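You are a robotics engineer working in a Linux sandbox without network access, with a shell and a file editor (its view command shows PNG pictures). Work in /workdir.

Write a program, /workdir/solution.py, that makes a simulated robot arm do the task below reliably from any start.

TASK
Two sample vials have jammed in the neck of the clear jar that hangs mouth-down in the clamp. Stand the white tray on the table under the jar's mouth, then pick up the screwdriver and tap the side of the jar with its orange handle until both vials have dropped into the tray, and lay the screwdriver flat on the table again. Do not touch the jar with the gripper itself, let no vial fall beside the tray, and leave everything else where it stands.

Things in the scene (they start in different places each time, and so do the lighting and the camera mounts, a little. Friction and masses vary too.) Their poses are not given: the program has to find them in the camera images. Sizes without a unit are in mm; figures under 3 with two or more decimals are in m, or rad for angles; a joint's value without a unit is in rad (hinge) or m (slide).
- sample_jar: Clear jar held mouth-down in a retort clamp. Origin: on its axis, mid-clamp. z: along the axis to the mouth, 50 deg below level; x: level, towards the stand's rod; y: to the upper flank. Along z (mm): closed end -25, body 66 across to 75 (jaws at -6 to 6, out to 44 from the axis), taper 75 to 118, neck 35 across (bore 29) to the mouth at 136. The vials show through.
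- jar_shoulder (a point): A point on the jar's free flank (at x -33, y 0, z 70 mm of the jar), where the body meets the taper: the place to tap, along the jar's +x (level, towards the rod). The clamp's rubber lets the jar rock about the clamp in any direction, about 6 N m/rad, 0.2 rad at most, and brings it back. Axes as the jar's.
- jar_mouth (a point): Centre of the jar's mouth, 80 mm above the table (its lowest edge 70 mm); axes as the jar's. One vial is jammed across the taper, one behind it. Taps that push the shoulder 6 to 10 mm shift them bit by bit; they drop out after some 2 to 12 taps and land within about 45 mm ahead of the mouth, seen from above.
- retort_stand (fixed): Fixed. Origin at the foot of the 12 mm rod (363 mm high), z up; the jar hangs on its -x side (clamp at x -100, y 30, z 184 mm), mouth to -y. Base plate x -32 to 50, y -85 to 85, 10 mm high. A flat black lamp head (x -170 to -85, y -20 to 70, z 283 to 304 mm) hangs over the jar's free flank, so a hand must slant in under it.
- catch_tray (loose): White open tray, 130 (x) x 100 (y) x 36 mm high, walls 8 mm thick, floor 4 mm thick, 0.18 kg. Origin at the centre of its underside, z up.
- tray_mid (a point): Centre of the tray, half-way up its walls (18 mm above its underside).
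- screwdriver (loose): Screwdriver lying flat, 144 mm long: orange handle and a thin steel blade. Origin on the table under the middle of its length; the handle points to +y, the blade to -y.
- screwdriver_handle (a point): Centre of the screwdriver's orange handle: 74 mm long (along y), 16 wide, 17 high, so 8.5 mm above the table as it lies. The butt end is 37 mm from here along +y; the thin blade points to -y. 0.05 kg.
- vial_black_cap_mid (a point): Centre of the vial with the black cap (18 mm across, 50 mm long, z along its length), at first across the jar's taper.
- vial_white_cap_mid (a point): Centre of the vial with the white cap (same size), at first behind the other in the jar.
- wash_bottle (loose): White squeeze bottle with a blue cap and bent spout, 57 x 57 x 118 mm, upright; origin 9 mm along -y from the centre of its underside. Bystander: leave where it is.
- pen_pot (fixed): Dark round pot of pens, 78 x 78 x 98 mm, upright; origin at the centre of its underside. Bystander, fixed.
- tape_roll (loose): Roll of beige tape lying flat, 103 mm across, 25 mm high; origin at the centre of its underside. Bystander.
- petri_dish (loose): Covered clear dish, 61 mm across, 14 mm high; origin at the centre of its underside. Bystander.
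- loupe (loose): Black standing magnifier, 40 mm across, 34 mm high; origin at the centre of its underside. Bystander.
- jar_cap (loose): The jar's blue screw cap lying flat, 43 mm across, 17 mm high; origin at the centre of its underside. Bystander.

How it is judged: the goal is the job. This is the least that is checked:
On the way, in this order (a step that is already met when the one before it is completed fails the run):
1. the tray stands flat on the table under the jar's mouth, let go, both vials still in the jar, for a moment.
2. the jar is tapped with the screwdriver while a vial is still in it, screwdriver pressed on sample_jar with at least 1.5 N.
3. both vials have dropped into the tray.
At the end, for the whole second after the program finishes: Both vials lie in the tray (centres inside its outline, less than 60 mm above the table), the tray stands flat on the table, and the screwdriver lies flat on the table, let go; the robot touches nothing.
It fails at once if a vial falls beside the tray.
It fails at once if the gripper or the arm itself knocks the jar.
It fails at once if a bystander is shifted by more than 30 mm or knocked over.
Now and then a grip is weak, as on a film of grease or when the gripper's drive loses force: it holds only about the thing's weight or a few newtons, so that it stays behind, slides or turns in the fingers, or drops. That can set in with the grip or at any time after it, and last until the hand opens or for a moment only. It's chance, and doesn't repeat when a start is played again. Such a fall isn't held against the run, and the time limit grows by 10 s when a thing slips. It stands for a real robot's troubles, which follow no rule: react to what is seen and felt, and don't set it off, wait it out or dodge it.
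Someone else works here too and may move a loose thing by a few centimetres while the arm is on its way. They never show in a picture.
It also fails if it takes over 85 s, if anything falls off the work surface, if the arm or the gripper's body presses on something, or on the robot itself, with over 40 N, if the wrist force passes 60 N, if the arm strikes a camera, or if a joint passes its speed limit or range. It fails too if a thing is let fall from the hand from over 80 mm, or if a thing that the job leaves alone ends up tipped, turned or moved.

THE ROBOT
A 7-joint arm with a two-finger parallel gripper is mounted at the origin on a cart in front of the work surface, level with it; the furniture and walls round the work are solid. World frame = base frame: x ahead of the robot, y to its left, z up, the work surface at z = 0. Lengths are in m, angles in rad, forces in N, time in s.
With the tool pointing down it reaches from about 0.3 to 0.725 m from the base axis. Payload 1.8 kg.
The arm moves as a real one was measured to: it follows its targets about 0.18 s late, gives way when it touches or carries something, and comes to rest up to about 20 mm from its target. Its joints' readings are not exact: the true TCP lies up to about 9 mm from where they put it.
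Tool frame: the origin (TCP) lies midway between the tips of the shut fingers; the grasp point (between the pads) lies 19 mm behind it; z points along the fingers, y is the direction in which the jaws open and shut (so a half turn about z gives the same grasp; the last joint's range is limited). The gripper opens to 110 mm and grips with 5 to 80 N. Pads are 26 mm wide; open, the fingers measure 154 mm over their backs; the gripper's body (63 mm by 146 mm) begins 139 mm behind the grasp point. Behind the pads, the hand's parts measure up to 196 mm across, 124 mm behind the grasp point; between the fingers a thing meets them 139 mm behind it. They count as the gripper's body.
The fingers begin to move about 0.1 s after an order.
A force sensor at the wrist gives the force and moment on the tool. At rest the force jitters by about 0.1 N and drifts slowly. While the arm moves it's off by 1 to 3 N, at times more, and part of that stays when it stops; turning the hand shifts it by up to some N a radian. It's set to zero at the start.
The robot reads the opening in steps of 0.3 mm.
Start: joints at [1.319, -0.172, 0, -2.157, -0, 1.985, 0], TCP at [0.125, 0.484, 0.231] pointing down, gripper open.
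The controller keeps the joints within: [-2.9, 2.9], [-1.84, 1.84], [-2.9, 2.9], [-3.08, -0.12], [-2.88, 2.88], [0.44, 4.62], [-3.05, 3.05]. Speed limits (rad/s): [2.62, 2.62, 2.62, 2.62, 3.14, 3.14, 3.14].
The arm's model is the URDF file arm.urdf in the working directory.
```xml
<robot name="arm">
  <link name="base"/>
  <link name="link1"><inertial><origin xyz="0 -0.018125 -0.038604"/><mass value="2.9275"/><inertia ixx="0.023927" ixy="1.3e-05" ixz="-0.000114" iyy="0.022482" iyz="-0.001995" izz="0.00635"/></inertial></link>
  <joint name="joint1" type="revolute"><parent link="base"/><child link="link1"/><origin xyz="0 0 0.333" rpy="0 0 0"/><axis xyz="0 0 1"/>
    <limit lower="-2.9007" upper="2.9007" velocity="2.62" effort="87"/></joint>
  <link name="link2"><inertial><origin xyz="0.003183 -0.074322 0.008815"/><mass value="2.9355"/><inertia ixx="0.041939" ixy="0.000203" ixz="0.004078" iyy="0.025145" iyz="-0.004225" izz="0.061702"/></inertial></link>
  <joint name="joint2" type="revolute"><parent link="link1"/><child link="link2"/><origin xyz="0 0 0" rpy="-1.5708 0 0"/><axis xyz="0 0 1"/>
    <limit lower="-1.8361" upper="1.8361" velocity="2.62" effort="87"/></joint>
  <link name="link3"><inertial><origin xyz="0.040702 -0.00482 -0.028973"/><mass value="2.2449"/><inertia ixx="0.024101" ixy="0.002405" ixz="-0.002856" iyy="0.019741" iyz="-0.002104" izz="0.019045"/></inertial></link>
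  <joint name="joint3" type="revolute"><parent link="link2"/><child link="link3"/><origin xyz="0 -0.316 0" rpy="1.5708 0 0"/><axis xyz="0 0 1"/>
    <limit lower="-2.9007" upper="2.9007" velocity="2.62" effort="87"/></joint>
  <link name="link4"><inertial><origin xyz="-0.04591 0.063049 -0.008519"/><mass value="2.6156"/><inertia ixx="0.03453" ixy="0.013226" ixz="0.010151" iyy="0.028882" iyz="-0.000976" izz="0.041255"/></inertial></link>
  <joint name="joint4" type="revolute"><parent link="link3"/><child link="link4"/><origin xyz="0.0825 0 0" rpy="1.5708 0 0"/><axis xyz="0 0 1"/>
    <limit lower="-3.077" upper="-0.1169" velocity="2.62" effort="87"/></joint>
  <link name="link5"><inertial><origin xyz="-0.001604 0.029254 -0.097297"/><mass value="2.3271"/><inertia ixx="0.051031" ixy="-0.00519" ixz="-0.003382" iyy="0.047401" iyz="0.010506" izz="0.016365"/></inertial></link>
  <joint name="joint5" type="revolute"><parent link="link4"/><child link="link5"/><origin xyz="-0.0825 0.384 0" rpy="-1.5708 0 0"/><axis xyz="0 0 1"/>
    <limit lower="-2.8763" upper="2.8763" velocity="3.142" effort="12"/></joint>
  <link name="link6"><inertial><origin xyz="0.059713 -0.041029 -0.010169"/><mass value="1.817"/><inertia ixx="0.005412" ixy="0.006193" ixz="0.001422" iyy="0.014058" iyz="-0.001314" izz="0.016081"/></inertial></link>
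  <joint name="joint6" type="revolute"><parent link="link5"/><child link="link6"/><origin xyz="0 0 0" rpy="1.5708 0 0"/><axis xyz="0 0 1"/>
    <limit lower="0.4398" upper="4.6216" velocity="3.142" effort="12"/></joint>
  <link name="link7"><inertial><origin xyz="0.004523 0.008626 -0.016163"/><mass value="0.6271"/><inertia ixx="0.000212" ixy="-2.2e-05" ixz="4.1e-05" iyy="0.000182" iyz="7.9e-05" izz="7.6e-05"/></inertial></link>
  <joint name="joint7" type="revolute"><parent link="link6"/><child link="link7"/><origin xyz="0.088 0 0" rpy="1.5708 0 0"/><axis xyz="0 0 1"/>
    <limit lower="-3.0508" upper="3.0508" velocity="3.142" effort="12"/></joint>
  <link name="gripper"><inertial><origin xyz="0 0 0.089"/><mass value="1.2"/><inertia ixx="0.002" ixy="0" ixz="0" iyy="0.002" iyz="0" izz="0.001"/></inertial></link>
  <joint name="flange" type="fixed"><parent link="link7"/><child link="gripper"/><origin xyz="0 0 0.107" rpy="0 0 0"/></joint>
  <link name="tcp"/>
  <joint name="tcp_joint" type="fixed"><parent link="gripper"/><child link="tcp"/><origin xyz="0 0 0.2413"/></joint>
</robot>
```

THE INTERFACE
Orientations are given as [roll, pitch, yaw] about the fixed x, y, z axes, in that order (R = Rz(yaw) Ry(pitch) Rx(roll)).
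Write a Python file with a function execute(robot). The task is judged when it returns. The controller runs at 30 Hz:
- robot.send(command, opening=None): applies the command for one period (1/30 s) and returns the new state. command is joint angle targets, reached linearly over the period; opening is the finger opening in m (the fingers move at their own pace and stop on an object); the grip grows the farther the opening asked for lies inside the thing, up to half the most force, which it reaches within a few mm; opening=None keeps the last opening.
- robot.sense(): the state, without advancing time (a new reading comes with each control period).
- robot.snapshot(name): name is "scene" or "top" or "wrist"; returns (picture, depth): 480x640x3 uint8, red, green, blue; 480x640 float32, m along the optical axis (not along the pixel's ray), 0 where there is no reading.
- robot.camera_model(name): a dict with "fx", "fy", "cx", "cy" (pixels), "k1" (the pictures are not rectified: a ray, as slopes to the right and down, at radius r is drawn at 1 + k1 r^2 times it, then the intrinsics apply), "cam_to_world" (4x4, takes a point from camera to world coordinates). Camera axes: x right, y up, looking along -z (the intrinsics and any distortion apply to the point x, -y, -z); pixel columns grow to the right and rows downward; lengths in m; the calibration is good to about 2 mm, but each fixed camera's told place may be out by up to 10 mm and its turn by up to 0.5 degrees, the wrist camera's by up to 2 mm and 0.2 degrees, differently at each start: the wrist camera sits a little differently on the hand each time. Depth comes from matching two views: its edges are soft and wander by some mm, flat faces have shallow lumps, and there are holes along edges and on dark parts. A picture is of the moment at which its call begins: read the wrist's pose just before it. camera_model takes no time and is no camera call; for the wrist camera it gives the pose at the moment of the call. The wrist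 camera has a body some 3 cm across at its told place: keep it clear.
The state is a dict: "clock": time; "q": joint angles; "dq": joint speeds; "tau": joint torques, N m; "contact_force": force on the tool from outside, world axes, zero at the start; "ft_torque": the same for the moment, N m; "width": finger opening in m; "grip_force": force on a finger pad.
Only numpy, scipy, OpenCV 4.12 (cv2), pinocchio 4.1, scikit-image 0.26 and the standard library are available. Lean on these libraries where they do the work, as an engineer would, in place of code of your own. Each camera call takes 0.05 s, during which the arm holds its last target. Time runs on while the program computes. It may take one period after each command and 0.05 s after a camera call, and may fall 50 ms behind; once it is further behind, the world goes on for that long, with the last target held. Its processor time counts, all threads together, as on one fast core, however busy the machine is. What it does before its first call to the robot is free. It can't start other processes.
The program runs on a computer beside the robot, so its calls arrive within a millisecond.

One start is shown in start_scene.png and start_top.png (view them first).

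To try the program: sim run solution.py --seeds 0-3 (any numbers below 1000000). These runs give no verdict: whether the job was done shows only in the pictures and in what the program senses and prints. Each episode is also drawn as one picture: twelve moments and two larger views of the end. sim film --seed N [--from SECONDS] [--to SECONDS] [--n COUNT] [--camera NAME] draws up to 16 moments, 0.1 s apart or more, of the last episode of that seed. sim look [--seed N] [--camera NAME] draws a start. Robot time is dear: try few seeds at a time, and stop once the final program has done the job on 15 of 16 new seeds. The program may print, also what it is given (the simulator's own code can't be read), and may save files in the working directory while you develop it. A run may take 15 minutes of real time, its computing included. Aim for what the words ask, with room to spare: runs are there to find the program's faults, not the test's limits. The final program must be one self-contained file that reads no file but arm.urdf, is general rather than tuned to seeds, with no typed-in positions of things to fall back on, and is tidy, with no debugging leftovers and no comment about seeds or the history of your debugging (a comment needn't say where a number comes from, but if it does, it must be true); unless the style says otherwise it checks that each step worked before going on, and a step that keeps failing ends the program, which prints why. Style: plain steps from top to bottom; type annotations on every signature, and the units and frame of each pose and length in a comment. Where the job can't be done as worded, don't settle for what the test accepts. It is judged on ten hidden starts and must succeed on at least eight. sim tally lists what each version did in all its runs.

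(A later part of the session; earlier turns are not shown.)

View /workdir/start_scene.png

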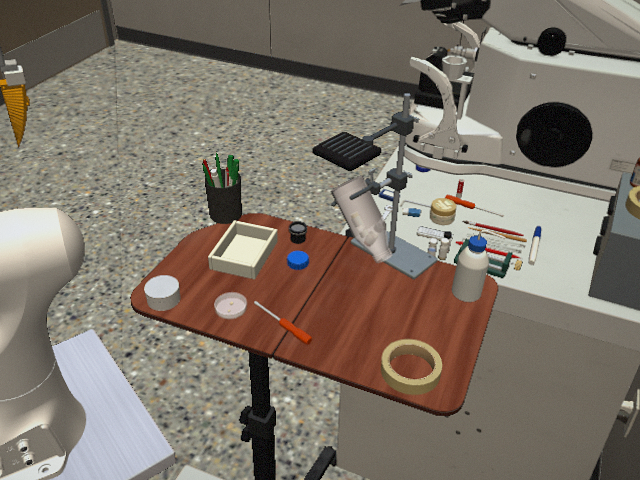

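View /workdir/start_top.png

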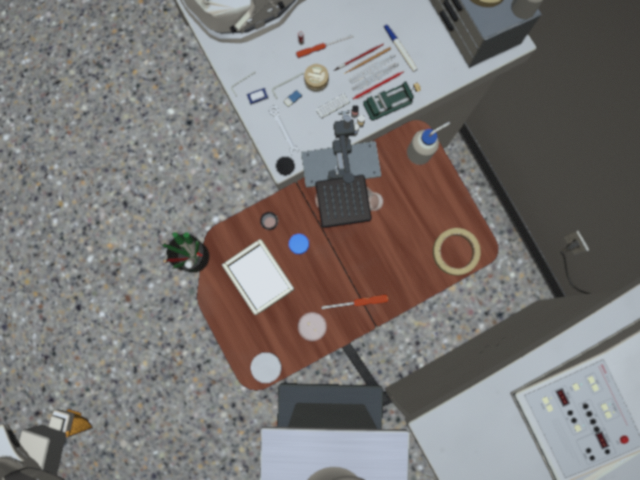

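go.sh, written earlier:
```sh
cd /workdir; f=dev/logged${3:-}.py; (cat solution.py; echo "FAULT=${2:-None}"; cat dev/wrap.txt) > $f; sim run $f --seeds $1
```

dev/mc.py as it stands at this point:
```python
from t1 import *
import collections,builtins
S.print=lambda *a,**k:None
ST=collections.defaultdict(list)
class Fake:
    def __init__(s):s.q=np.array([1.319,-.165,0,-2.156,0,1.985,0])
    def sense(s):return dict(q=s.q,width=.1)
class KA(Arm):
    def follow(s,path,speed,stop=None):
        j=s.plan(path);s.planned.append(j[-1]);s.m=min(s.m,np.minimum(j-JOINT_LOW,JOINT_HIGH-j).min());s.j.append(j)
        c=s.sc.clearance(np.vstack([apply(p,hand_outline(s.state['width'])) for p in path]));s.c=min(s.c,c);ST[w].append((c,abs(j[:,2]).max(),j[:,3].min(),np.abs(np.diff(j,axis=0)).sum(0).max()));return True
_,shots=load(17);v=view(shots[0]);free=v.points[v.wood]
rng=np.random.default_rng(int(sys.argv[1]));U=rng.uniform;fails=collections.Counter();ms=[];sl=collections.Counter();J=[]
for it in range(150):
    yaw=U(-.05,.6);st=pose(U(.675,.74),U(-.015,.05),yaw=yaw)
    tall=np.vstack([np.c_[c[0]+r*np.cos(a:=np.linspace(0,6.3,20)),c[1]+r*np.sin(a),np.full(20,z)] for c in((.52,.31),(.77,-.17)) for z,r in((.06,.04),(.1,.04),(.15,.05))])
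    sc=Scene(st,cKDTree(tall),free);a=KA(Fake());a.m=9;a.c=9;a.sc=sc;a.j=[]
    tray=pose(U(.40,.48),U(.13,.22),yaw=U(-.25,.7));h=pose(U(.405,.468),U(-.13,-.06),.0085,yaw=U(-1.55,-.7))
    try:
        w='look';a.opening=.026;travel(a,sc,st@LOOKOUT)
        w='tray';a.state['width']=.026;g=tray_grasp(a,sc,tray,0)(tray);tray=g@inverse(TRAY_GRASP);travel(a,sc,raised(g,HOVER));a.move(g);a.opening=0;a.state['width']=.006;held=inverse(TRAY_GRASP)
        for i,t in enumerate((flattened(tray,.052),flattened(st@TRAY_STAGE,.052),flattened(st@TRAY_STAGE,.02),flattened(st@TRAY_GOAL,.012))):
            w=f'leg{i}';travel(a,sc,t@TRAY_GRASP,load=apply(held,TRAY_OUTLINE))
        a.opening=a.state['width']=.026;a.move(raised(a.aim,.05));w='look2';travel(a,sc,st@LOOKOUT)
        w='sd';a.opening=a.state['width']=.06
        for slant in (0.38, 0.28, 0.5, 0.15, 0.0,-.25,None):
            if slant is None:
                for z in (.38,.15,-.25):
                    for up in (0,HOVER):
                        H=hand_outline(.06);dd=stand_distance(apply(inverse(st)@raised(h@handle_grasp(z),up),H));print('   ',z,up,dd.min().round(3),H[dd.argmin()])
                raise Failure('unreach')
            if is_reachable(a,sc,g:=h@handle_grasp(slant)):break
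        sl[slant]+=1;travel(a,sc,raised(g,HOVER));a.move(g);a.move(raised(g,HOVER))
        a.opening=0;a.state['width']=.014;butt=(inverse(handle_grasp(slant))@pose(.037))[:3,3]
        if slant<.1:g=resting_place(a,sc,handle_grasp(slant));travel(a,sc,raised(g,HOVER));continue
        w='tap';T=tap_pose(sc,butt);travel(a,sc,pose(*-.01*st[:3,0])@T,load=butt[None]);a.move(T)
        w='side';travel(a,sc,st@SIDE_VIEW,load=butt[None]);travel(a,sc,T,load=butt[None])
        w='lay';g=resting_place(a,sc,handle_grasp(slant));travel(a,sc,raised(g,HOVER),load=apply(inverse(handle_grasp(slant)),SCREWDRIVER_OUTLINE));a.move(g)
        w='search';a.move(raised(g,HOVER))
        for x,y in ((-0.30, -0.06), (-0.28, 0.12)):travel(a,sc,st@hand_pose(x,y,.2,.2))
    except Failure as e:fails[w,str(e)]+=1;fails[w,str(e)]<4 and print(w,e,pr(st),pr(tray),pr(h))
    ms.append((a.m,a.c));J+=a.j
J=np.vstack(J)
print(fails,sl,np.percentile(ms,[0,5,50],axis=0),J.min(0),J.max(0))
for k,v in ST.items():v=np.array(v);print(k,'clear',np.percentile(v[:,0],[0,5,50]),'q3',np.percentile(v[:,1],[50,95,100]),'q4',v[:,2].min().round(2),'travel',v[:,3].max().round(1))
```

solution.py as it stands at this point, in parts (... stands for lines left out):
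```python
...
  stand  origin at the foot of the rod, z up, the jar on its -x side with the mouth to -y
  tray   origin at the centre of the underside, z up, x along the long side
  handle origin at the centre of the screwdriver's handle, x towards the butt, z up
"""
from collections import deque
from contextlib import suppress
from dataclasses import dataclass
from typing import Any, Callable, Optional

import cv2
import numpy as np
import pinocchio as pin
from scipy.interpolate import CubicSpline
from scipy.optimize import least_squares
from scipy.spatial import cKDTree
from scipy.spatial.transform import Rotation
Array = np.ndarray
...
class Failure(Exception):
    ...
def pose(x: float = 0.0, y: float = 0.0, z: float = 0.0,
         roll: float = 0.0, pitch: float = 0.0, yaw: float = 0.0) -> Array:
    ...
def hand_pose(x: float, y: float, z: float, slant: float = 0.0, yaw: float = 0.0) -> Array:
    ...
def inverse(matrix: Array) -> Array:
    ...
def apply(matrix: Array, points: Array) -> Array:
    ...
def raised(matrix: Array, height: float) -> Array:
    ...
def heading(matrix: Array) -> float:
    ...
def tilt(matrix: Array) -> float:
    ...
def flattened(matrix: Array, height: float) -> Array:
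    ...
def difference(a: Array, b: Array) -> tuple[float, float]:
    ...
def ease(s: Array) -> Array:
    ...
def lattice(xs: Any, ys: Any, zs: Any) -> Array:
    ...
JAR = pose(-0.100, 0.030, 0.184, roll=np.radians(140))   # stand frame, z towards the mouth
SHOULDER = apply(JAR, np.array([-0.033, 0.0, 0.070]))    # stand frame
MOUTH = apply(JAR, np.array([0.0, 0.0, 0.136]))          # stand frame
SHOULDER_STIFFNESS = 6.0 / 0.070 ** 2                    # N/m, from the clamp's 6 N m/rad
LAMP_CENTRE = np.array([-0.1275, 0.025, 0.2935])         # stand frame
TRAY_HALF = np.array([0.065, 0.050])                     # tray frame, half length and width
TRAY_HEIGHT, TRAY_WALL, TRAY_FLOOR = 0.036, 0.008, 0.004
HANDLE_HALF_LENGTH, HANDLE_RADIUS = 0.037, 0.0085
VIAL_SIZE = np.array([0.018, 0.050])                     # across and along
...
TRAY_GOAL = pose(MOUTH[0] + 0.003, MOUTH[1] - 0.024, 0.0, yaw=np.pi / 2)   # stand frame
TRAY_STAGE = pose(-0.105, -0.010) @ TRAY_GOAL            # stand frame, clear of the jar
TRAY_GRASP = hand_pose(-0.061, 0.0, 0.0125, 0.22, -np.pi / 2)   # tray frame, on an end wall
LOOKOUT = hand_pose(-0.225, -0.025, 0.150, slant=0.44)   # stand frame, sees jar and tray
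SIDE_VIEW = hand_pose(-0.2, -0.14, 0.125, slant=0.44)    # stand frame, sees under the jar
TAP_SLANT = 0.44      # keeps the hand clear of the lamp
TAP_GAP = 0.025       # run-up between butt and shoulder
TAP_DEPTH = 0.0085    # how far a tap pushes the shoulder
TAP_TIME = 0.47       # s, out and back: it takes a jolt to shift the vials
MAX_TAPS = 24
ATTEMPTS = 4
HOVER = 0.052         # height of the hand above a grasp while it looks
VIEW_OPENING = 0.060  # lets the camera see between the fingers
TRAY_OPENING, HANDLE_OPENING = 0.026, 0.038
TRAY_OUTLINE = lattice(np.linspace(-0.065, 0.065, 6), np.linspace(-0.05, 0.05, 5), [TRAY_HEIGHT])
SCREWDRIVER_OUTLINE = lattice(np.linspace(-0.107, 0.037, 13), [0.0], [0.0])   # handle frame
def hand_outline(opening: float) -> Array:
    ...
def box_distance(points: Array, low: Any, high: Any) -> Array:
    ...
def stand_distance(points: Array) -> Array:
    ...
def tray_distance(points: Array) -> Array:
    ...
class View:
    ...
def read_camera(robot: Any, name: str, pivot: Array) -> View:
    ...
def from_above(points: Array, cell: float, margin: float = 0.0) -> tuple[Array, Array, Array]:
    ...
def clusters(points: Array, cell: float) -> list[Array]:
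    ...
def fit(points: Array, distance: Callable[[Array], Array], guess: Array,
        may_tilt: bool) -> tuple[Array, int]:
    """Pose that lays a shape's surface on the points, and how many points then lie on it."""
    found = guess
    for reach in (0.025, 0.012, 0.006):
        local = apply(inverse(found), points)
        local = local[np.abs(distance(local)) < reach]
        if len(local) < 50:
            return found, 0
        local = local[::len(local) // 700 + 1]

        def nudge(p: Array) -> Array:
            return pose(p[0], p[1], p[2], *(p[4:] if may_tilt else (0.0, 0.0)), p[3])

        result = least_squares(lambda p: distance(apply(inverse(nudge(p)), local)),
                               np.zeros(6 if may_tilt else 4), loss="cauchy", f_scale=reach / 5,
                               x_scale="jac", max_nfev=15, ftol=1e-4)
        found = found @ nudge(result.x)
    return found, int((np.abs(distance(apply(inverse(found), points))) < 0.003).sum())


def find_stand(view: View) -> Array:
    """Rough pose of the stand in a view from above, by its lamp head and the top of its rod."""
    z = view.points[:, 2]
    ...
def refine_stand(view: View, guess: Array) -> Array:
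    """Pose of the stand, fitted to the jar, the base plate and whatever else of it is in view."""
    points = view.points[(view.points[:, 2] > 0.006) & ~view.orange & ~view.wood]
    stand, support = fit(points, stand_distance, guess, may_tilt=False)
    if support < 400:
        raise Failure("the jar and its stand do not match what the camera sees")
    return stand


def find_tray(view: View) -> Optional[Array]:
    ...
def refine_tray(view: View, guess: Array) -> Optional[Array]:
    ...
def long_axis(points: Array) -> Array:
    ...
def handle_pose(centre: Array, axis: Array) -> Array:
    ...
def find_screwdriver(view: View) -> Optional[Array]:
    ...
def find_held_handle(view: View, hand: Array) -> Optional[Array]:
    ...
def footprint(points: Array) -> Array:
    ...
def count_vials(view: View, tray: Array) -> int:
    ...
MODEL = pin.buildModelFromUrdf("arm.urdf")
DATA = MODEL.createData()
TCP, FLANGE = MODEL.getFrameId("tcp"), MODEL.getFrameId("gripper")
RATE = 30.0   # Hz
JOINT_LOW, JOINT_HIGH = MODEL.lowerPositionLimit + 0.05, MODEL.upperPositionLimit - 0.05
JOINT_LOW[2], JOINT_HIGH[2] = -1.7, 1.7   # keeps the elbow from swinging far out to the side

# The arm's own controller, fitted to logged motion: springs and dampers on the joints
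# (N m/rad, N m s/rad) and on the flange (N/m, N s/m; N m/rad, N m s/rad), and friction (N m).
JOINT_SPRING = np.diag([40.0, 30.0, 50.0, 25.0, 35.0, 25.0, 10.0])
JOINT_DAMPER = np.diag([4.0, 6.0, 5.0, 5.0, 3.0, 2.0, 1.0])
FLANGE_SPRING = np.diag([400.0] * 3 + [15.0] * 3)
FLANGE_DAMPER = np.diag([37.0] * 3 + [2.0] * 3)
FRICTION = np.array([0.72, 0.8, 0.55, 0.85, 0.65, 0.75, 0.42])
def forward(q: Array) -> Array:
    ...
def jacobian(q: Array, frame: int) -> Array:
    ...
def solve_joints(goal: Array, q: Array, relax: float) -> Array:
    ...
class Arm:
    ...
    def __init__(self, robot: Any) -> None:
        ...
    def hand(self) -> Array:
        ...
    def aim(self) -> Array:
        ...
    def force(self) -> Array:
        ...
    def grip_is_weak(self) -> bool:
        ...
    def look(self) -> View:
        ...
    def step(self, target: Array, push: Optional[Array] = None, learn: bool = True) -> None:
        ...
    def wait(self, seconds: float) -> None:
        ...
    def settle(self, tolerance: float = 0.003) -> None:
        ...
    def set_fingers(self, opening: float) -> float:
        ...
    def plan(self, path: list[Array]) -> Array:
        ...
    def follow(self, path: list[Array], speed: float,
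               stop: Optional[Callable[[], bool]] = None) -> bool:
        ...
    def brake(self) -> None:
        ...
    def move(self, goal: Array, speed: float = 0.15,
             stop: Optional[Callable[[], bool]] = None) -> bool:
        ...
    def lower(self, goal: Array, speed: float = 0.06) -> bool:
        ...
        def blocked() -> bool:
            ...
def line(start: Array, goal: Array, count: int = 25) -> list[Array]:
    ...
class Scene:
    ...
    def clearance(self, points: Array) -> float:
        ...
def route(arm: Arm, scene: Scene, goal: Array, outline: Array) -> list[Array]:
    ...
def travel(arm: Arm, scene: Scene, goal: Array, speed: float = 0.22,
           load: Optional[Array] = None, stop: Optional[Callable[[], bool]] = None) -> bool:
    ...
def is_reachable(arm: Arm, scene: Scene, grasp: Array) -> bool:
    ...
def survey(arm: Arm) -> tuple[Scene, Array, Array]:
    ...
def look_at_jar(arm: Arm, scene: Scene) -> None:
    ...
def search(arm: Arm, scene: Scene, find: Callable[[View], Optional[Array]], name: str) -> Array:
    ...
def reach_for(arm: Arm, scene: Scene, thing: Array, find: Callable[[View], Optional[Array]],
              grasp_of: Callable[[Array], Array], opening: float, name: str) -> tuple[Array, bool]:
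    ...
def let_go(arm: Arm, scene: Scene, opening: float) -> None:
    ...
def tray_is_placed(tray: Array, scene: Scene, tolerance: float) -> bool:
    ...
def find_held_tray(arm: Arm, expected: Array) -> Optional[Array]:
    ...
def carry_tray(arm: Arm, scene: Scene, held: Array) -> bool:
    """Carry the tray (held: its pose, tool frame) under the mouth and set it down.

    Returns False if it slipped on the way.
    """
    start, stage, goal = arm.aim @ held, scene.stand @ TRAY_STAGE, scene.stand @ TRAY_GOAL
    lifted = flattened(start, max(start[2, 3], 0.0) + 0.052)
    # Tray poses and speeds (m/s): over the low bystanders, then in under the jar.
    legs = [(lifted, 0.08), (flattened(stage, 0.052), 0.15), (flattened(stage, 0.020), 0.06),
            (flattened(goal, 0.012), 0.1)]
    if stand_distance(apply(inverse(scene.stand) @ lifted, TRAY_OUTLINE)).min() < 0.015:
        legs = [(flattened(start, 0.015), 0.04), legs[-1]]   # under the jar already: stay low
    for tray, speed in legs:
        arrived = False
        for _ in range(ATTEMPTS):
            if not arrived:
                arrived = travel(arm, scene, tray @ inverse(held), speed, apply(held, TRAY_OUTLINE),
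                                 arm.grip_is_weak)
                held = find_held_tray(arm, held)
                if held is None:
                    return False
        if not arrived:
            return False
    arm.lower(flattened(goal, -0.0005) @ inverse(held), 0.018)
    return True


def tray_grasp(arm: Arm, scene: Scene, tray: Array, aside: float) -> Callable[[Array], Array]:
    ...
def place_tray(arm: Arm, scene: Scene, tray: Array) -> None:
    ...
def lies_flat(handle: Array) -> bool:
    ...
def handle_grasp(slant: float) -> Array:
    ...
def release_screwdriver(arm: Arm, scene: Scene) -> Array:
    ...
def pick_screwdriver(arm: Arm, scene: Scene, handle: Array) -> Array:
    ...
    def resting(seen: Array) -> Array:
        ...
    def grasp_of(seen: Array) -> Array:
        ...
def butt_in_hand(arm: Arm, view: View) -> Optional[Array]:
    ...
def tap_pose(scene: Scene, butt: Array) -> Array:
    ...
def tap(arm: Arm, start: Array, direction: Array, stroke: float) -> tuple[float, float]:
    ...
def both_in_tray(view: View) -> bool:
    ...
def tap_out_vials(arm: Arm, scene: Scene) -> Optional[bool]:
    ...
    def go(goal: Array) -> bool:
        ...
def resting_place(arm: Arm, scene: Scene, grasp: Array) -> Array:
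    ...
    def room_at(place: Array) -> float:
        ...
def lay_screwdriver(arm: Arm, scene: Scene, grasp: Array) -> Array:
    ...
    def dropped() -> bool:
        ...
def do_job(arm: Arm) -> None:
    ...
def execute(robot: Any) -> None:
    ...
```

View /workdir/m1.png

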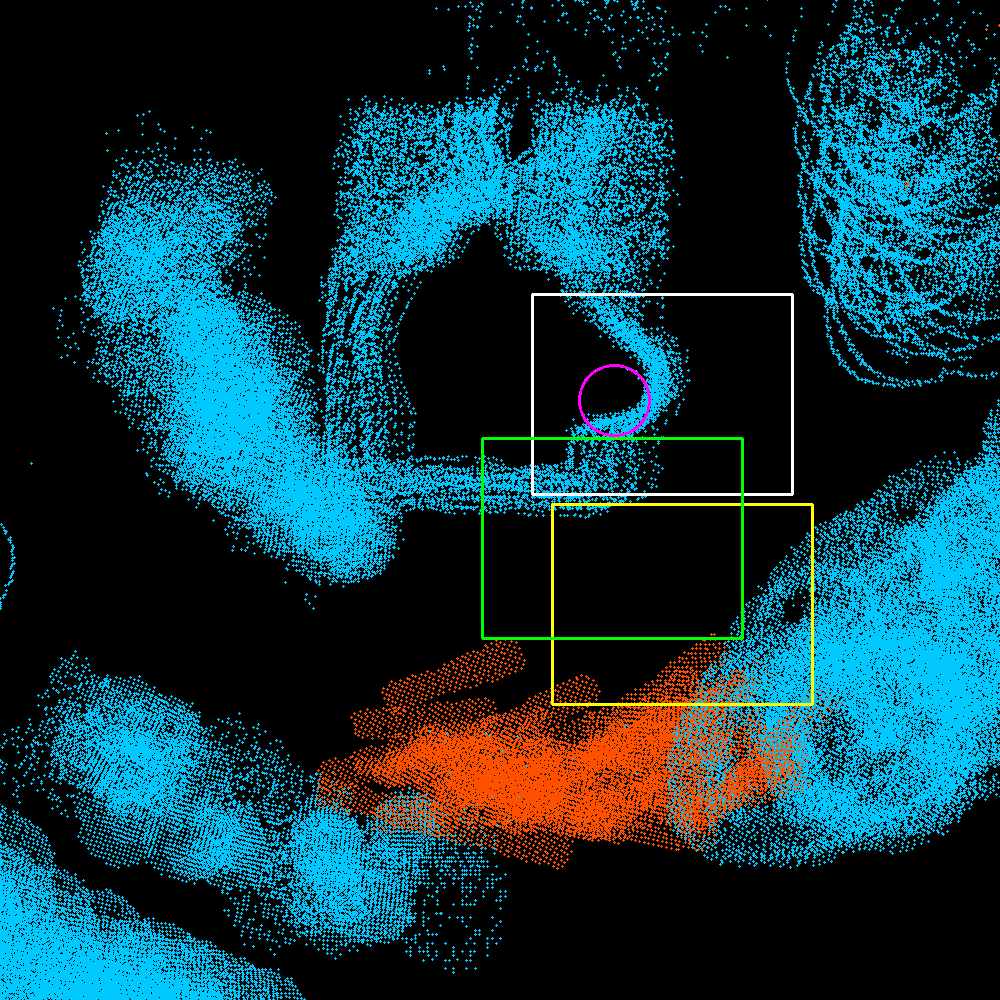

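```bash
cd /workdir; python - <<'E'
s=open('solution.py').read()
def rep(a,b):
    global s
    assert a in s,a
    s=s.replace(a,b)
import re
s=re.sub(r"TRAY_STAGE = .*\n","",s)
rep('''    start, stage, goal = arm.aim @ held, scene.stand @ TRAY_STAGE, scene.stand @ TRAY_GOAL
''','''    start = arm.aim @ held
''')
rep('''    legs = [(lifted, 0.08), (flattened(stage, 0.052), 0.15), (flattened(stage, 0.020), 0.06),
            (flattened(goal, 0.012), 0.1)]
''','''    legs = [(lifted, 0.08),
            (scene.stand @ pose(-0.105, 0.040, 0.052) @ TRAY_GOAL, 0.15),
            (scene.stand @ pose(-0.075, 0.040, 0.020) @ TRAY_GOAL, 0.07),
            (scene.stand @ pose(z=0.012) @ TRAY_GOAL, 0.09)]
''')
rep("arm.lower(flattened(goal, -0.0005)","arm.lower(flattened(scene.stand @ TRAY_GOAL, -0.0005)")
rep('''        raise Failure("the jar and its stand do not match what the camera sees")
    return stand''','''        raise Failure("the jar and its stand do not match what the camera sees")
    return stand''')
open('solution.py','w').write(s)
for f in ('dev/mc.py','dev/mc2.py'):
    t=open(f).read()
    t=t.replace("flattened(st@TRAY_STAGE,.052),flattened(st@TRAY_STAGE,.02)","st@pose(-.105,.04,.052)@TRAY_GOAL,st@pose(-.075,.04,.02)@TRAY_GOAL")
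    open(f,'w').write(t)
E
export OMP_NUM_THREADS=1; (python dev/mc2.py 0 | head -n -5 >o0 & python dev/mc2.py 1 | head -n -18 >o1 & python dev/mc2.py 2 | head -n -18 > o2 ; wait); cat o0; grep -hv '^  ' o1 o2; rm o?; sed -n '/^# -* steps: the tray/,$p' solution.py
```

```text
Counter() Counter({0.38: 53, 0.28: 2}) [[0.052 0.003]
 [0.093 0.014]
 [0.118 0.02 ]] [-1.57  -0.926 -0.91  -2.975 -1.318  1.985 -1.549] [ 1.319  0.59   1.512 -1.701  0.759  3.174  2.855]
look clear [0.058 0.066 0.086] q3 [0.61  0.805 0.847] q4 -2.98 travel 1.3
tray clear [0.041 0.049 0.074] q3 [0.446 0.798 0.847] q4 -2.93 travel 4.0
leg0 clear [0.066 0.073 0.115] q3 [0.301 0.462 0.495] q4 -2.82 travel 0.2
leg1 clear [0.021 0.025 0.029] q3 [0.385 0.482 0.508] q4 -2.9 travel 4.0
leg2 clear [0.026 0.026 0.026] q3 [0.277 0.395 0.477] q4 -2.68 travel 0.2
leg3 clear [0.003 0.02  0.02 ] q3 [0.169 0.262 0.367] q4 -2.57 travel 0.3
look2 clear [0.005 0.024 0.034] q3 [0.145 0.205 0.247] q4 -2.92 travel 0.8
sd clear [0.015 0.022 0.058] q3 [1.014 1.441 1.512] q4 -2.96 travel 2.9
tap clear [0.015 0.029 0.064] q3 [0.669 0.868 0.948] q4 -2.96 travel 2.8
side clear [0.058 0.061 0.061] q3 [0.645 0.848 0.91 ] q4 -2.92 travel 0.6
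lay clear [0.013 0.015 0.027] q3 [0.582 0.886 1.009] q4 -2.93 travel 2.6
search clear [0.013 0.017 0.033] q3 [0.281 0.748 0.999] q4 -2.92 travel 2.4
Counter() Counter({0.38: 49, -0.25: 4, 0.15: 1, 0.28: 1}) [[0.035 0.003]
 [0.059 0.014]
sd a pose is out of the arm's reach [ 0.687 -0.02  -0.002  0.396  0.   ] [0.45  0.183 0.    0.592 0.   ] [ 0.428 -0.088  0.009 -1.464  0.   ]
sd unreach [ 0.698  0.021 -0.001  0.336  0.   ] [0.437 0.196 0.    0.365 0.   ] [ 0.484 -0.071  0.009 -0.827  0.   ]
sd unreach [ 0.693 -0.002 -0.002  0.516  0.   ] [ 0.457  0.168  0.    -0.203  0.   ] [ 0.473 -0.104  0.009 -0.974  0.   ]
Counter({('sd', 'unreach'): 2, ('sd', "a pose is out of the arm's reach"): 1}) Counter({0.38: 52, 0.15: 1}) [[0.052 0.003]
 [0.071 0.014]
# ---------------------------------------------------------------- steps: the tray

def tray_is_placed(tray: Array, scene: Scene, tolerance: float) -> bool:
    """Does the tray stand flat, within tolerance (m) of its place under the mouth?"""
    offset = inverse(scene.stand @ TRAY_GOAL) @ tray
    print(f"DBG tray {np.round(offset[:3,3]*1e3,1)} {offset[1,0]:.3f} {tilt(tray):.3f}") if tolerance < 0.012 else None
    return bool(np.abs(offset[:2, 3]).max() < tolerance and abs(offset[1, 0]) < 0.2
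                and tilt(tray) < 0.04 and abs(tray[2, 3]) < 0.004)


def find_held_tray(arm: Arm, expected: Array) -> Optional[Array]:
    """Pose (tool frame) of the tray, if it is still firmly held about as expected (tool frame)."""
    arm.settle(0.006)
    tray = refine_tray(arm.look(), arm.hand @ expected)
    if tray is None or arm.grip_is_weak() or abs(arm.state["width"] - TRAY_WALL) > 0.004:
        return None
    held = inverse(arm.hand) @ tray
    return held if difference(held, inverse(TRAY_GRASP))[1] < 0.2 else None


def carry_tray(arm: Arm, scene: Scene, held: Array) -> bool:
    """Carry the tray (held: its pose, tool frame) under the mouth and set it down.

    Returns False if it slipped on the way.
    """
    start = arm.aim @ held
    lifted = flattened(start, max(start[2, 3], 0.0) + 0.052)
    # Tray poses and speeds (m/s): over the low bystanders, then in under the jar.
    legs = [(lifted, 0.08),
            (scene.stand @ pose(-0.105, 0.040, 0.052) @ TRAY_GOAL, 0.15),
            (scene.stand @ pose(-0.075, 0.040, 0.020) @ TRAY_GOAL, 0.07),
            (scene.stand @ pose(z=0.012) @ TRAY_GOAL, 0.09)]
    if stand_distance(apply(inverse(scene.stand) @ lifted, TRAY_OUTLINE)).min() < 0.015:
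        legs = [(flattened(start, 0.015), 0.04), legs[-1]]   # under the jar already: stay low
    for tray, speed in legs:
        arrived = False
        for _ in range(ATTEMPTS):
            if not arrived:
                arrived = travel(arm, scene, tray @ inverse(held), speed, apply(held, TRAY_OUTLINE),
                                 arm.grip_is_weak)
                held = find_held_tray(arm, held)
                if held is None:
                    return False
        if not arrived:
            return False
    arm.lower(flattened(scene.stand @ TRAY_GOAL, -0.0005) @ inverse(held), 0.018)
    return True


def tray_grasp(arm: Arm, scene: Scene, tray: Array, aside: float) -> Callable[[Array], Array]:
    """Choose an end wall; returns the tool pose on it, aside (m) from its middle, for a tray pose."""
    grasp = pose(y=aside) @ TRAY_GRASP
    ends = sorted((tray, tray @ pose(yaw=np.pi)),
                  key=lambda end: -np.cos(heading(end) - heading(scene.stand) - 0.3))
    chosen = next((end for end in ends if is_reachable(arm, scene, end @ grasp)), ends[0])
    return lambda seen: seen @ pose(yaw=np.pi * (seen[:3, 0] @ chosen[:3, 0] < 0)) @ grasp


def place_tray(arm: Arm, scene: Scene, tray: Array) -> None:
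    """Stand the tray, last seen at the given pose, under the jar's mouth."""
    aside = 0.0   # m along the wall
    for _ in range(ATTEMPTS):
        arm.opening = TRAY_OPENING
        grasp_of = tray_grasp(arm, scene, tray, aside)
        tray, reached = reach_for(arm, scene, tray, find_tray, grasp_of, TRAY_OPENING, "tray")
        if not reached or abs(arm.set_fingers(0.0) - TRAY_WALL) > 0.004:
            print("The fingers missed the tray's wall.")
            aside = -0.02 if aside > 0 else 0.02
        elif not carry_tray(arm, scene, inverse(pose(y=aside) @ TRAY_GRASP)):
            print("The tray slipped.")
            if arm.state["width"] > TRAY_WALL / 2:
                arm.lower(raised(arm.aim, TRAY_GRASP[2, 3] + 0.004 - arm.aim[2, 3]), 0.04)
        near_jar = difference(arm.hand @ inverse(TRAY_GRASP), scene.stand @ TRAY_GOAL)[0] < 0.04
        let_go(arm, scene, TRAY_OPENING)
        if near_jar:
            look_at_jar(arm, scene)
        tray = search(arm, scene, find_tray, "tray")
        if tray_is_placed(tray, scene, 0.010):
            return
    raise Failure("the tray could not be stood under the jar's mouth")


# ---------------------------------------------------------------- steps: the screwdriver

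def lies_flat(handle: Array) -> bool:
    return tilt(handle) < 0.1 and handle[2, 3] < HANDLE_RADIUS + 0.004


def handle_grasp(slant: float) -> Array:
    """Tool pose (handle frame) on the handle's blade end, slanted (rad) towards the butt.

    The fingers' lower corner stays 1.5 mm above the handle's underside.
    """
    return hand_pose(-0.018, 0.0, 0.013 * np.sin(abs(slant)) + 0.0015 - HANDLE_RADIUS, slant)


def release_screwdriver(arm: Arm, scene: Scene) -> Array:
    """Open the hand and lift it; returns the pose the handle is then seen at."""
    let_go(arm, scene, HANDLE_OPENING)
    arm.set_fingers(VIEW_OPENING)
    return search(arm, scene, find_screwdriver, "screwdriver")


def pick_screwdriver(arm: Arm, scene: Scene, handle: Array) -> Array:
    """Lift the screwdriver, last seen at the given pose; returns the grasp (handle frame)."""
    def resting(seen: Array) -> Array:
        return flattened(seen, HANDLE_RADIUS) if lies_flat(seen) else seen

    def grasp_of(seen: Array) -> Array:
        for slant in (0.38, 0.28, 0.5, 0.15, 0.0, -0.25):
            grasp = resting(seen) @ handle_grasp(slant)
            if is_reachable(arm, scene, grasp):
                return grasp
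        raise Failure("the screwdriver lies out of reach")

    for _ in range(ATTEMPTS):
        arm.opening = VIEW_OPENING
        handle, reached = reach_for(arm, scene, handle, find_screwdriver, grasp_of, HANDLE_OPENING,
                                    "screwdriver")
        grasp = arm.aim
        if reached and 0.011 < arm.set_fingers(0.0) < 0.021:
            if arm.move(raised(grasp, HOVER), 0.08, arm.grip_is_weak):
                return inverse(resting(handle)) @ grasp
            if arm.state["width"] > 0.002:
                arm.lower(grasp, 0.04)
        print("The screwdriver did not come up in the fingers.")
        handle = release_screwdriver(arm, scene)
    raise Failure("the screwdriver could not be picked up")


def butt_in_hand(arm: Arm, view: View) -> Optional[Array]:
    """Centre of the butt (m, tool frame), if it is gripped firmly and well ahead of the fingers."""
    held = find_held_handle(view, arm.hand)
    if held is None or arm.grip_is_weak() or arm.state["width"] < 0.011:
        return None
    butt = held @ pose(HANDLE_HALF_LENGTH)
    at_work = hand_pose(0.0, 0.0, 0.0, TAP_SLANT) @ butt
    return butt[:3, 3] if at_work[0, 3] > 0.042 and tilt(at_work) < 0.35 else None


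def tap_pose(scene: Scene, butt: Array) -> Array:
    """Tool pose that holds the butt (m, tool frame) a run-up short of the jar's shoulder."""
    return scene.stand @ hand_pose(SHOULDER[0] - TAP_GAP, *SHOULDER[1:], TAP_SLANT) @ pose(*-butt)


def tap(arm: Arm, start: Array, direction: Array, stroke: float) -> tuple[float, float]:
    """Swing the hand out to stroke (m) beyond the pose start, along direction, and back.

    Returns how far beyond start it really went (m) and the force against it out there (N).
    """
    joints = arm.plan(line(arm.aim, pose(*stroke * direction) @ start, 4))
    spline = CubicSpline(np.linspace(0, 1, len(joints)), joints)
    swing = np.sin(np.linspace(0, np.pi, round(TAP_TIME * RATE) + 1)[1:]) ** 2
    before, advances, forces = arm.force, [], []
    for share in np.r_[swing, np.zeros(4)]:
        push = SHOULDER_STIFFNESS * max(TAP_DEPTH - (1 - share) * stroke, 0.0)
        arm.step(spline(share), push * direction, learn=False)
        advances.append((arm.hand - start)[:3, 3] @ direction)
        forces.append((before - arm.force) @ direction)
    return max(advances), np.array(forces)[np.array(advances) > max(advances) - 0.003].max()


def both_in_tray(view: View) -> bool:
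    tray = find_tray(view)
    return tray is not None and count_vials(view, tray) == 2


def tap_out_vials(arm: Arm, scene: Scene) -> Optional[bool]:
    """Tap the jar with the lifted screwdriver, counting the vials in the tray after every tap.

    Returns whether both were seen there, or None if grip or tray must be put right first.
    """
    def go(goal: Array) -> bool:
        arrived = travel(arm, scene, goal, 0.15, butt[None], arm.grip_is_weak)
        arm.settle(0.003)
        return arrived

    arm.settle(0.006)
    butt = butt_in_hand(arm, arm.look())
    if butt is None or not go(pose(*-0.01 * scene.stand[:3, 0]) @ tap_pose(scene, butt)):
        print("The screwdriver slipped.")
        return None
    view = arm.look()
    scene.stand = refine_stand(view, scene.stand)
    direction = scene.stand[:3, 0]
    stroke, taps_since_first, misses = TAP_GAP + TAP_DEPTH / 2, 0, 0

    for _ in range(MAX_TAPS):
        tray = find_tray(view)
        if tray is None or not tray_is_placed(tray, scene, 0.015):
            print("The tray is out of place.")
            return None
        seen = butt_in_hand(arm, view)
        if seen is None:
            print("The screwdriver slipped.")
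            return None
        butt = seen if np.linalg.norm(seen - butt) > 0.004 else (3 * butt + seen) / 4
        start = tap_pose(scene, butt)
        if difference(start, arm.aim)[0] > 0.002 and not go(start):
            view = arm.look()
            continue

        advance, force = tap(arm, start, direction, stroke)
        print(f"DBG t={arm.state['clock']:.1f} stroke {stroke*1e3:.1f} depth {(advance-TAP_GAP)*1e3:.1f} f {force:.1f} butt {np.round(seen*1e3,1)}", end=" ")
        stroke += 0.7 * (TAP_GAP + TAP_DEPTH - advance)
        stroke = np.clip(stroke, TAP_GAP, TAP_GAP + TAP_DEPTH)
        misses = misses + 1 if force < 0.5 else 0
        if misses == ATTEMPTS:
            print("The taps do not meet the jar.")
            return None
        arm.wait(0.25)
        arm.settle(0.003)

        view = arm.look()
        vials = count_vials(view, tray)
        taps_since_first += vials > 0
        if vials == 1 and taps_since_first % 3 == 1:
            # The second vial often follows by itself, and the jar may hide it in the tray.
            arm.wait(0.6)
            view = arm.look()
            print(f"(wait {count_vials(view, tray)})", end=" ")
            if count_vials(view, tray) < 2:
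                go(scene.stand @ SIDE_VIEW)
                view = arm.look()
                print(f"(side)", end=" ")
        print(f"vials {vials}")
        if both_in_tray(view) and both_in_tray(view := arm.look()):
            return True
        if taps_since_first > MAX_TAPS / 2:
            break
    return False


def resting_place(arm: Arm, scene: Scene, grasp: Array) -> Array:
    """Tool pose that lays the screwdriver, held with grasp (handle frame), on a bare spot."""
    cell = 0.005
    local = apply(inverse(scene.stand), scene.free)
    under_tray = (np.abs(apply(inverse(TRAY_GOAL), local)[:, :2]) < TRAY_HALF).all(axis=1)
    image, _, corner = from_above(local[~under_tray], cell, margin=0.3)
    image = cv2.morphologyEx(image, cv2.MORPH_CLOSE, np.ones((3, 3), np.uint8))
    room = cell * cv2.distanceTransform(image, cv2.DIST_L2, 3)   # m to an edge or another thing

    def room_at(place: Array) -> float:
        cells = np.round((apply(place, SCREWDRIVER_OUTLINE)[:, :2] - corner) / cell).astype(int)
        return room[cells[:, 0], cells[:, 1]].min()

    places = [pose(x, y, yaw=yaw) for yaw in (-0.3, -0.7, -1.1, -1.5)   # handle, stand frame
              for x in np.arange(-0.20, -0.30, -0.015) for y in np.arange(-0.16, 0.0, 0.02)]
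    for place in sorted(places, key=room_at, reverse=True):
        goal = flattened(scene.stand @ place, HANDLE_RADIUS) @ grasp
        if room_at(place) > 0.015 and is_reachable(arm, scene, goal):
            print(f"DBG room {room_at(place):.3f} {place[:2,3]} {heading(place):.1f}")
            return goal
    raise Failure("there is no bare spot to lay the screwdriver on")


def lay_screwdriver(arm: Arm, scene: Scene, grasp: Array) -> Array:
    """Lay the screwdriver down, if it is still held; returns the pose its handle is seen at."""
    def dropped() -> bool:
        return arm.state["width"] < 0.002

    if not dropped():
        goal = resting_place(arm, scene, grasp)
        if travel(arm, scene, raised(goal, HOVER), 0.15, apply(inverse(grasp), SCREWDRIVER_OUTLINE),
                  dropped):
            arm.settle(0.006)
            arm.look()
            arm.lower(goal, 0.05)
    return release_screwdriver(arm, scene)


# ---------------------------------------------------------------- the job

def do_job(arm: Arm) -> None:
    # 1. Find the things, and stand the tray under the jar's mouth.
    scene, tray, handle = survey(arm)
    look_at_jar(arm, scene)
    place_tray(arm, scene, tray)

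    # 2. Pick the screwdriver up, tap the vials out and lay it down.  Start over after a mishap.
    for _ in range(ATTEMPTS):
        grasp = pick_screwdriver(arm, scene, handle)
        emptied = tap_out_vials(arm, scene)
        handle = lay_screwdriver(arm, scene, grasp)
        if emptied is not None:
            break
        tray = find_tray(arm.look())
        if tray is None or not tray_is_placed(tray, scene, 0.010):
            look_at_jar(arm, scene)
            tray = search(arm, scene, find_tray, "tray")
            if not tray_is_placed(tray, scene, 0.010):
                place_tray(arm, scene, tray)

    # 3. See that the screwdriver lies flat; it may have dropped onto something.
    for _ in range(ATTEMPTS):
        if not lies_flat(handle):
            handle = lay_screwdriver(arm, scene, pick_screwdriver(arm, scene, handle))
    if not lies_flat(handle):
        raise Failure("the screwdriver does not come to lie flat")
    if not emptied:
        raise Failure("for all the tapping, two vials are not to be seen in the tray")


def execute(robot: Any) -> None:
    try:
        do_job(Arm(robot))
        print("Done: both vials are in the tray and the screwdriver lies on the table.")
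    except Failure as failure:
        print(f"Stopped: {failure}.")
```

```bash
cd /workdir; python - <<'E'
import re
s=open('solution.py').read()
def rep(a,b):
    global s
    assert a in s,a
    s=s.replace(a,b)
s=re.sub(r'(?m)^ *print\(f"(DBG|\(wait|\(side|vials ).*\n','',s)
rep('''        result = least_squares(lambda p: distance(apply(inverse(nudge(p)), local)),
                               np.zeros(6 if may_tilt else 4), loss="cauchy", f_scale=reach / 5,
                               x_scale="jac", max_nfev=15, ftol=1e-4)
''','''        result = least_squares(misfit, np.zeros(6 if may_tilt else 4), args=(local,), loss="cauchy",
                               f_scale=reach / 5, x_scale="jac", max_nfev=15, ftol=1e-4)
''')
rep('''
        def nudge(p: Array) -> Array:
            return pose(p[0], p[1], p[2], *(p[4:] if may_tilt else (0.0, 0.0)), p[3])

''','')
rep('''    found = guess
''','''    def nudge(p: Array) -> Array:
        return pose(p[0], p[1], p[2], *(p[4:] if may_tilt else (0.0, 0.0)), p[3])

    def misfit(p: Array, near: Array) -> Array:
        return distance(apply(inverse(nudge(p)), near))

    found = guess
''')
rep('''        arrived = False
        for _ in range(ATTEMPTS):
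            if not arrived:
                arrived = travel(arm, scene, tray @ inverse(held), speed, apply(held, TRAY_OUTLINE),
                                 arm.grip_is_weak)
                held = find_held_tray(arm, held)
                if held is None:
                    return False
        if not arrived:
            return False
''','''        for _ in range(ATTEMPTS):
            arrived = travel(arm, scene, tray @ inverse(held), speed, apply(held, TRAY_OUTLINE),
                             arm.grip_is_weak)
            held = find_held_tray(arm, held)
            if held is None:
                return False
            if arrived:
                break
        else:
            return False
''')
a=s.index('def tray_grasp');b=s.index('        if not reached or abs(arm.set_fingers')
s=s[:a]+'''def choose_end(arm: Arm, scene: Scene, tray: Array, grasp: Array) -> Array:
    """The tray's pose, the way round that suits grasp (tray frame) and needs little turning."""
    ends = [tray, tray @ pose(yaw=np.pi)]
    if np.cos(heading(tray) - heading(scene.stand) - 0.3) < 0:
        ends.reverse()
    return next((end for end in ends if is_reachable(arm, scene, end @ grasp)), ends[0])


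def place_tray(arm: Arm, scene: Scene, tray: Array) -> None:
    """Stand the tray, last seen at the given pose, under the jar's mouth."""
    def grasp_of(seen: Array) -> Array:
        return seen @ pose(yaw=np.pi * (seen[:3, 0] @ chosen[:3, 0] < 0)) @ grasp

    aside = 0.0   # m from the middle of the end wall
    for _ in range(ATTEMPTS):
        arm.opening = TRAY_OPENING
        grasp = pose(y=aside) @ TRAY_GRASP   # tray frame
        chosen = choose_end(arm, scene, tray, grasp)
        tray, reached = reach_for(arm, scene, tray, find_tray, grasp_of, TRAY_OPENING, "tray")
'''+s[b:]
rep("carry_tray(arm, scene, inverse(pose(y=aside) @ TRAY_GRASP))","carry_tray(arm, scene, inverse(grasp))")
rep("difference(arm.hand @ inverse(TRAY_GRASP), scene.stand @ TRAY_GOAL)[0] < 0.04","difference(arm.hand @ inverse(grasp), scene.stand @ TRAY_GOAL)[0] < 0.03")
rep('''def tap_out_vials(arm: Arm, scene: Scene) -> Optional[bool]:
    """Tap the jar with the lifted screwdriver, counting the vials in the tray after every tap.

    Returns whether both were seen there, or None if grip or tray must be put right first.
    """''','''def tap_out_vials(arm: Arm, scene: Scene) -> Literal["emptied", "stuck", "interrupted"]:
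    """Tap the jar with the lifted screwdriver, counting the vials in the tray after every tap.

    It is "interrupted" when the grip or the tray has to be put right first.
    """''')
a=s.index('def tap_out_vials');b=s.index('def resting_place')
t=s[a:b].replace('return None','return "interrupted"').replace('return True','return "emptied"').replace('return False','return "stuck"')
t=t.replace('''        print("The screwdriver slipped.")
        return "interrupted"
    view''','''        print("The screwdriver slipped, or is not held fit for tapping.")
        return "interrupted"
    view''')
t=t.replace('''        tray = find_tray(view)
        if tray is None or''','''        # Check the tray and the grip, and take aim.
        tray = find_tray(view)
        if tray is None or''').replace('''        advance, force = tap(''','''        # Tap, and correct the next stroke by how deep this one went.
        advance, force = tap(''').replace('''        view = arm.look()
        vials = count''','''        # Count.  A count of two is confirmed with a second picture.
        view = arm.look()
        vials = count''').replace('''            view = arm.look()
            if count_vials(view, tray) < 2:''','''            view = arm.look()
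            if not both_in_tray(view):''').replace('''        if both_in_tray(view) and both_in_tray(view := arm.look()):''','''        if both_in_tray(view) and both_in_tray(arm.look()):''')
s=s[:a]+t+s[b:]
rep("emptied = tap_out_vials","outcome = tap_out_vials");rep("if emptied is not None:",'if outcome != "interrupted":')
rep('''    if not emptied:
        raise Failure("for all the tapping, two vials are not to be seen in the tray")''','''    if outcome == "interrupted":
        raise Failure("the tapping was cut short every time")
    if outcome == "stuck":
        raise Failure("for all the tapping, two vials are not to be seen in the tray")''')
rep("Callable, Optional","Callable, Literal, Optional")
rep("controller, fitted to logged motion","controller, estimated from logged motion")
open('solution.py','w').write(s)
E
grep -n "lambda\|DBG" solution.py; awk 'length>101' solution.py; sed -n '1,/^def from_above/p' solution.py
sh dev/go.sh 17 "('tap',22,8,0.03)"; sh dev/go.sh 18 "('lay_screwdriver',12,8,0.03)"; sh dev/go.sh 19 "('carry_tray',150,8,0.03)"
```

```text
"""Tap two jammed vials out of a clamped jar into a tray.

Units are m, rad, N and s.  A pose is a 4x4 matrix.  Frames:
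  base   the robot's base as the joint readings give it
  table  the base frame, levelled on the table top as the camera last saw it;
         every pose and point is in this frame unless its comment names another
  tool   origin between the finger tips, z along the fingers, x towards the wrist camera
  stand  origin at the foot of the rod, z up, the jar on its -x side with the mouth to -y
  tray   origin at the centre of the underside, z up, x along the long side
  handle origin at the centre of the screwdriver's handle, x towards the butt, z up
"""
from collections import deque
from contextlib import suppress
from dataclasses import dataclass
from typing import Any, Callable, Literal, Optional

import cv2
import numpy as np
import pinocchio as pin
from scipy.interpolate import CubicSpline
from scipy.optimize import least_squares
from scipy.spatial import cKDTree
from scipy.spatial.transform import Rotation

Array = np.ndarray
cv2.setNumThreads(1)


class Failure(Exception):
    """A step did not work; the message says why."""


# ---------------------------------------------------------------- poses

def pose(x: float = 0.0, y: float = 0.0, z: float = 0.0,
         roll: float = 0.0, pitch: float = 0.0, yaw: float = 0.0) -> Array:
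    """Pose from a position (m) and angles about the fixed axes (rad)."""
    matrix = np.eye(4)
    matrix[:3, :3] = pin.rpy.rpyToMatrix(roll, pitch, yaw)
    matrix[:3, 3] = x, y, z
    return matrix


def hand_pose(x: float, y: float, z: float, slant: float = 0.0, yaw: float = 0.0) -> Array:
    """Tool pose at x, y, z (m), pointing down, its tips slanted forward by slant (rad)."""
    return pose(x, y, z, np.pi, -slant, yaw)


def inverse(matrix: Array) -> Array:
    return np.linalg.inv(matrix)


def apply(matrix: Array, points: Array) -> Array:
    return points @ matrix[:3, :3].T + matrix[:3, 3]


def raised(matrix: Array, height: float) -> Array:
    """The pose moved straight up by height (m)."""
    return pose(z=height) @ matrix


def heading(matrix: Array) -> float:
    """Direction of the pose's x axis seen from above (rad)."""
    return float(np.arctan2(matrix[1, 0], matrix[0, 0]))


def tilt(matrix: Array) -> float:
    """Angle between the pose's z axis and the vertical (rad)."""
    return float(np.arccos(np.clip(matrix[2, 2], -1.0, 1.0)))


def flattened(matrix: Array, height: float) -> Array:
    """The pose turned level and put at height (m) above the table."""
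    return pose(matrix[0, 3], matrix[1, 3], height, yaw=heading(matrix))


def difference(a: Array, b: Array) -> tuple[float, float]:
    """Distance (m) and angle (rad) between two poses."""
    return (float(np.linalg.norm(a[:3, 3] - b[:3, 3])),
            float(np.linalg.norm(pin.log3(a[:3, :3] @ b[:3, :3].T))))


def ease(s: Array) -> Array:
    """Minimum-jerk progress from 0 to 1."""
    return s ** 3 * (10 - 15 * s + 6 * s ** 2)


def lattice(xs: Any, ys: Any, zs: Any) -> Array:
    return np.stack(np.meshgrid(xs, ys, zs), -1).reshape(-1, 3)


# ---------------------------------------------------------------- the things (m, rad)

JAR = pose(-0.100, 0.030, 0.184, roll=np.radians(140))   # stand frame, z towards the mouth
SHOULDER = apply(JAR, np.array([-0.033, 0.0, 0.070]))    # stand frame
MOUTH = apply(JAR, np.array([0.0, 0.0, 0.136]))          # stand frame
SHOULDER_STIFFNESS = 6.0 / 0.070 ** 2                    # N/m, from the clamp's 6 N m/rad
LAMP_CENTRE = np.array([-0.1275, 0.025, 0.2935])         # stand frame
TRAY_HALF = np.array([0.065, 0.050])                     # tray frame, half length and width
TRAY_HEIGHT, TRAY_WALL, TRAY_FLOOR = 0.036, 0.008, 0.004
HANDLE_HALF_LENGTH, HANDLE_RADIUS = 0.037, 0.0085
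VIAL_SIZE = np.array([0.018, 0.050])                     # across and along

# The tray's long side follows the vials' flight, its centre in the middle of where they land.
TRAY_GOAL = pose(MOUTH[0] + 0.003, MOUTH[1] - 0.024, 0.0, yaw=np.pi / 2)   # stand frame
TRAY_GRASP = hand_pose(-0.061, 0.0, 0.0125, 0.22, -np.pi / 2)   # tray frame, on an end wall
LOOKOUT = hand_pose(-0.225, -0.025, 0.150, slant=0.44)   # stand frame, sees jar and tray
SIDE_VIEW = hand_pose(-0.2, -0.14, 0.125, slant=0.44)    # stand frame, sees under the jar
TAP_SLANT = 0.44      # keeps the hand clear of the lamp
TAP_GAP = 0.025       # run-up between butt and shoulder
TAP_DEPTH = 0.0085    # how far a tap pushes the shoulder
TAP_TIME = 0.47       # s, out and back: it takes a jolt to shift the vials
MAX_TAPS = 24
ATTEMPTS = 4
HOVER = 0.052         # height of the hand above a grasp while it looks
VIEW_OPENING = 0.060  # lets the camera see between the fingers
TRAY_OPENING, HANDLE_OPENING = 0.026, 0.038

TRAY_OUTLINE = lattice(np.linspace(-0.065, 0.065, 6), np.linspace(-0.05, 0.05, 5), [TRAY_HEIGHT])
SCREWDRIVER_OUTLINE = lattice(np.linspace(-0.107, 0.037, 13), [0.0], [0.0])   # handle frame


def hand_outline(opening: float) -> Array:
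    """Points (m, tool frame) round the fingers, their holders, the body, wrist and camera."""
    across = np.array([-1.0, 0.0, 1.0])
    return np.vstack([lattice([-0.013, 0.013], across * (opening / 2 + 0.014), [-0.01, -0.05]),
                      lattice([-0.02, 0.02], across * (opening / 2 + 0.043), [-0.11, -0.14]),
                      lattice([-0.032, 0.032], np.linspace(-0.075, 0.075, 5), [-0.158, -0.2, -0.24]),
                      lattice([-0.05, 0.05], across * 0.05, [-0.28, -0.32]),
                      lattice([0.06, 0.095], across * 0.04, [-0.205, -0.24])])


def box_distance(points: Array, low: Any, high: Any) -> Array:
    """Signed distance (m) from points to an axis-aligned box."""
    beyond = np.maximum(np.subtract(low, points), points - np.asarray(high))
    return np.linalg.norm(np.maximum(beyond, 0), axis=1) + np.minimum(beyond.max(axis=1), 0)


def stand_distance(points: Array) -> Array:
    """Signed distance (m) from points in the stand frame to the stand, its lamp and the jar."""
    x, y, z = apply(inverse(JAR), points).T
    flank = np.hypot(x, y) - np.interp(z, [0.075, 0.118], [0.033, 0.0175])
    jar = np.maximum(flank, np.maximum(-0.025 - z, z - 0.136))
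    rod = np.maximum(np.hypot(points[:, 0], points[:, 1]) - 0.006, points[:, 2] - 0.363)
    plate = box_distance(points, (-0.032, -0.085, -0.010), (0.050, 0.085, 0.010))
    lamp = box_distance(points, (-0.170, -0.020, 0.283), (-0.085, 0.070, 0.304))
    return np.minimum.reduce([jar, rod, plate, lamp])


def tray_distance(points: Array) -> Array:
    """Signed distance (m) from points in the tray frame to the tray."""
    inner = TRAY_HALF - TRAY_WALL
    solid = box_distance(points, (*-TRAY_HALF, -0.010), (*TRAY_HALF, TRAY_HEIGHT))
    hollow = box_distance(points, (*-inner, TRAY_FLOOR), (*inner, 1.0))
    return np.maximum(solid, -hollow)


# ---------------------------------------------------------------- seeing

@dataclass
class View:
    """One picture as a point cloud."""
    points: Array   # m, table frame
    pale: Array     # per point: white or grey
    orange: Array   # per point: the handle's colour
    wood: Array     # per point: bare table top
    level: Array    # base frame to table frame


def read_camera(robot: Any, name: str, pivot: Array) -> View:
    """Take a picture and level it on the table top, turning it about pivot (m, base frame)."""
    model = robot.camera_model(name)
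    picture, depth = robot.snapshot(name)
    valid, stride = depth > 0, 1
    if name == "wrist":
        # Close up there are points to spare: drop those that float between near and far at edges.
        square = np.ones((3, 3), np.uint8)
        spread = cv2.dilate(depth, square) - cv2.erode(np.where(valid, depth, 9.0), square)
        valid, stride = valid & (spread < 0.035 * depth), 2
    rows, cols = np.nonzero(valid[::stride, ::stride])
    rows, cols = rows * stride, cols * stride
    right, down = (cols - model["cx"]) / model["fx"], (rows - model["cy"]) / model["fy"]
    drawn, scale = right ** 2 + down ** 2, 1.0
    for _ in range(5):
        scale = 1 / (1 + model["k1"] * drawn * scale ** 2)
    rays = np.column_stack([right * scale, -down * scale, -np.ones(len(rows))])
    points = apply(np.asarray(model["cam_to_world"]), rays * depth[rows, cols, None])
    near = (points[:, 2] > -0.025) & (np.hypot(points[:, 0], points[:, 1]) < 0.9)
    points = points[near]
    red, green, blue = picture[rows[near], cols[near]].T.astype(np.float32) + 1

    redness = (red - green) / (red + green)
    wood = (redness > 0.15) & (points[:, 2] < 0.025)
    if wood.sum() < 500:
        raise Failure(f"the {name} camera does not see the table")
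    top = points[wood][::wood.sum() // 2000 + 1]
    for _ in range(5):
        terms = np.column_stack([top[:, :2] - pivot[:2], np.ones(len(top))])
        plane = np.linalg.lstsq(terms, top[:, 2], rcond=None)[0]
        misfit = top[:, 2] - terms @ plane
        top = top[np.abs(misfit) <= 2 * misfit.std()]
    level = (pose(*pivot) @ pose(z=-plane[2], roll=-plane[1], pitch=plane[0])
             @ pose(*-pivot))
    points = apply(level, points)

    brightest = np.maximum(np.maximum(red, green), blue)
    darkest = np.minimum(np.minimum(red, green), blue)
    orange = redness > np.median(redness[wood]) + 0.09
    return View(points, (darkest > 0.64 * brightest) & (brightest > 50), orange,
                wood & ~orange & (np.abs(points[:, 2]) < 0.008), level)


def from_above(points: Array, cell: float, margin: float = 0.0) -> tuple[Array, Array, Array]:
seed 17: ran (52.41 s, 0.84 s of it while the program computed)
  peaks (forces smoothed over 0.04 s; joint_speed as a share of its limit): {'wrist_N': 6.03, 'joint_speed': 0.65}
  printed:
    FAULT ('tap', 22, 8, 0.03) 30.7917
    The screwdriver slipped.
    Done: both vials are in the tray and the screwdriver lies on the table.
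    log 23 clock 51.0583
seed 17 drawn, picture: /workdir/pics/film_81_17.png
1 run
seed 18: ran (36.57 s, 0.65 s of it while the program computed)
  peaks (forces smoothed over 0.04 s; joint_speed as a share of its limit): {'wrist_N': 6.45, 'joint_speed': 0.65}; upsets: ['catch_tray was moved 35 mm at 1.6 s']
  printed:
    FAULT ('lay_screwdriver', 12, 8, 0.03) 30.7667
    Done: both vials are in the tray and the screwdriver lies on the table.
    log 24 clock 35.2667
seed 18 drawn, picture: /workdir/pics/film_82_18.png
1 run
seed 19: ran (39.03 s, 0.72 s of it while the program computed)
  peaks (forces smoothed over 0.04 s; joint_speed as a share of its limit): {'wrist_N': 13.79, 'joint_speed': 0.63}
  printed:
    FAULT ('carry_tray', 150, 8, 0.03) 11.675
    The tray slipped.
    Done: both vials are in the tray and the screwdriver lies on the table.
    log 25 clock 37.725
seed 19 drawn, picture: /workdir/pics/film_83_19.png
1 run
```

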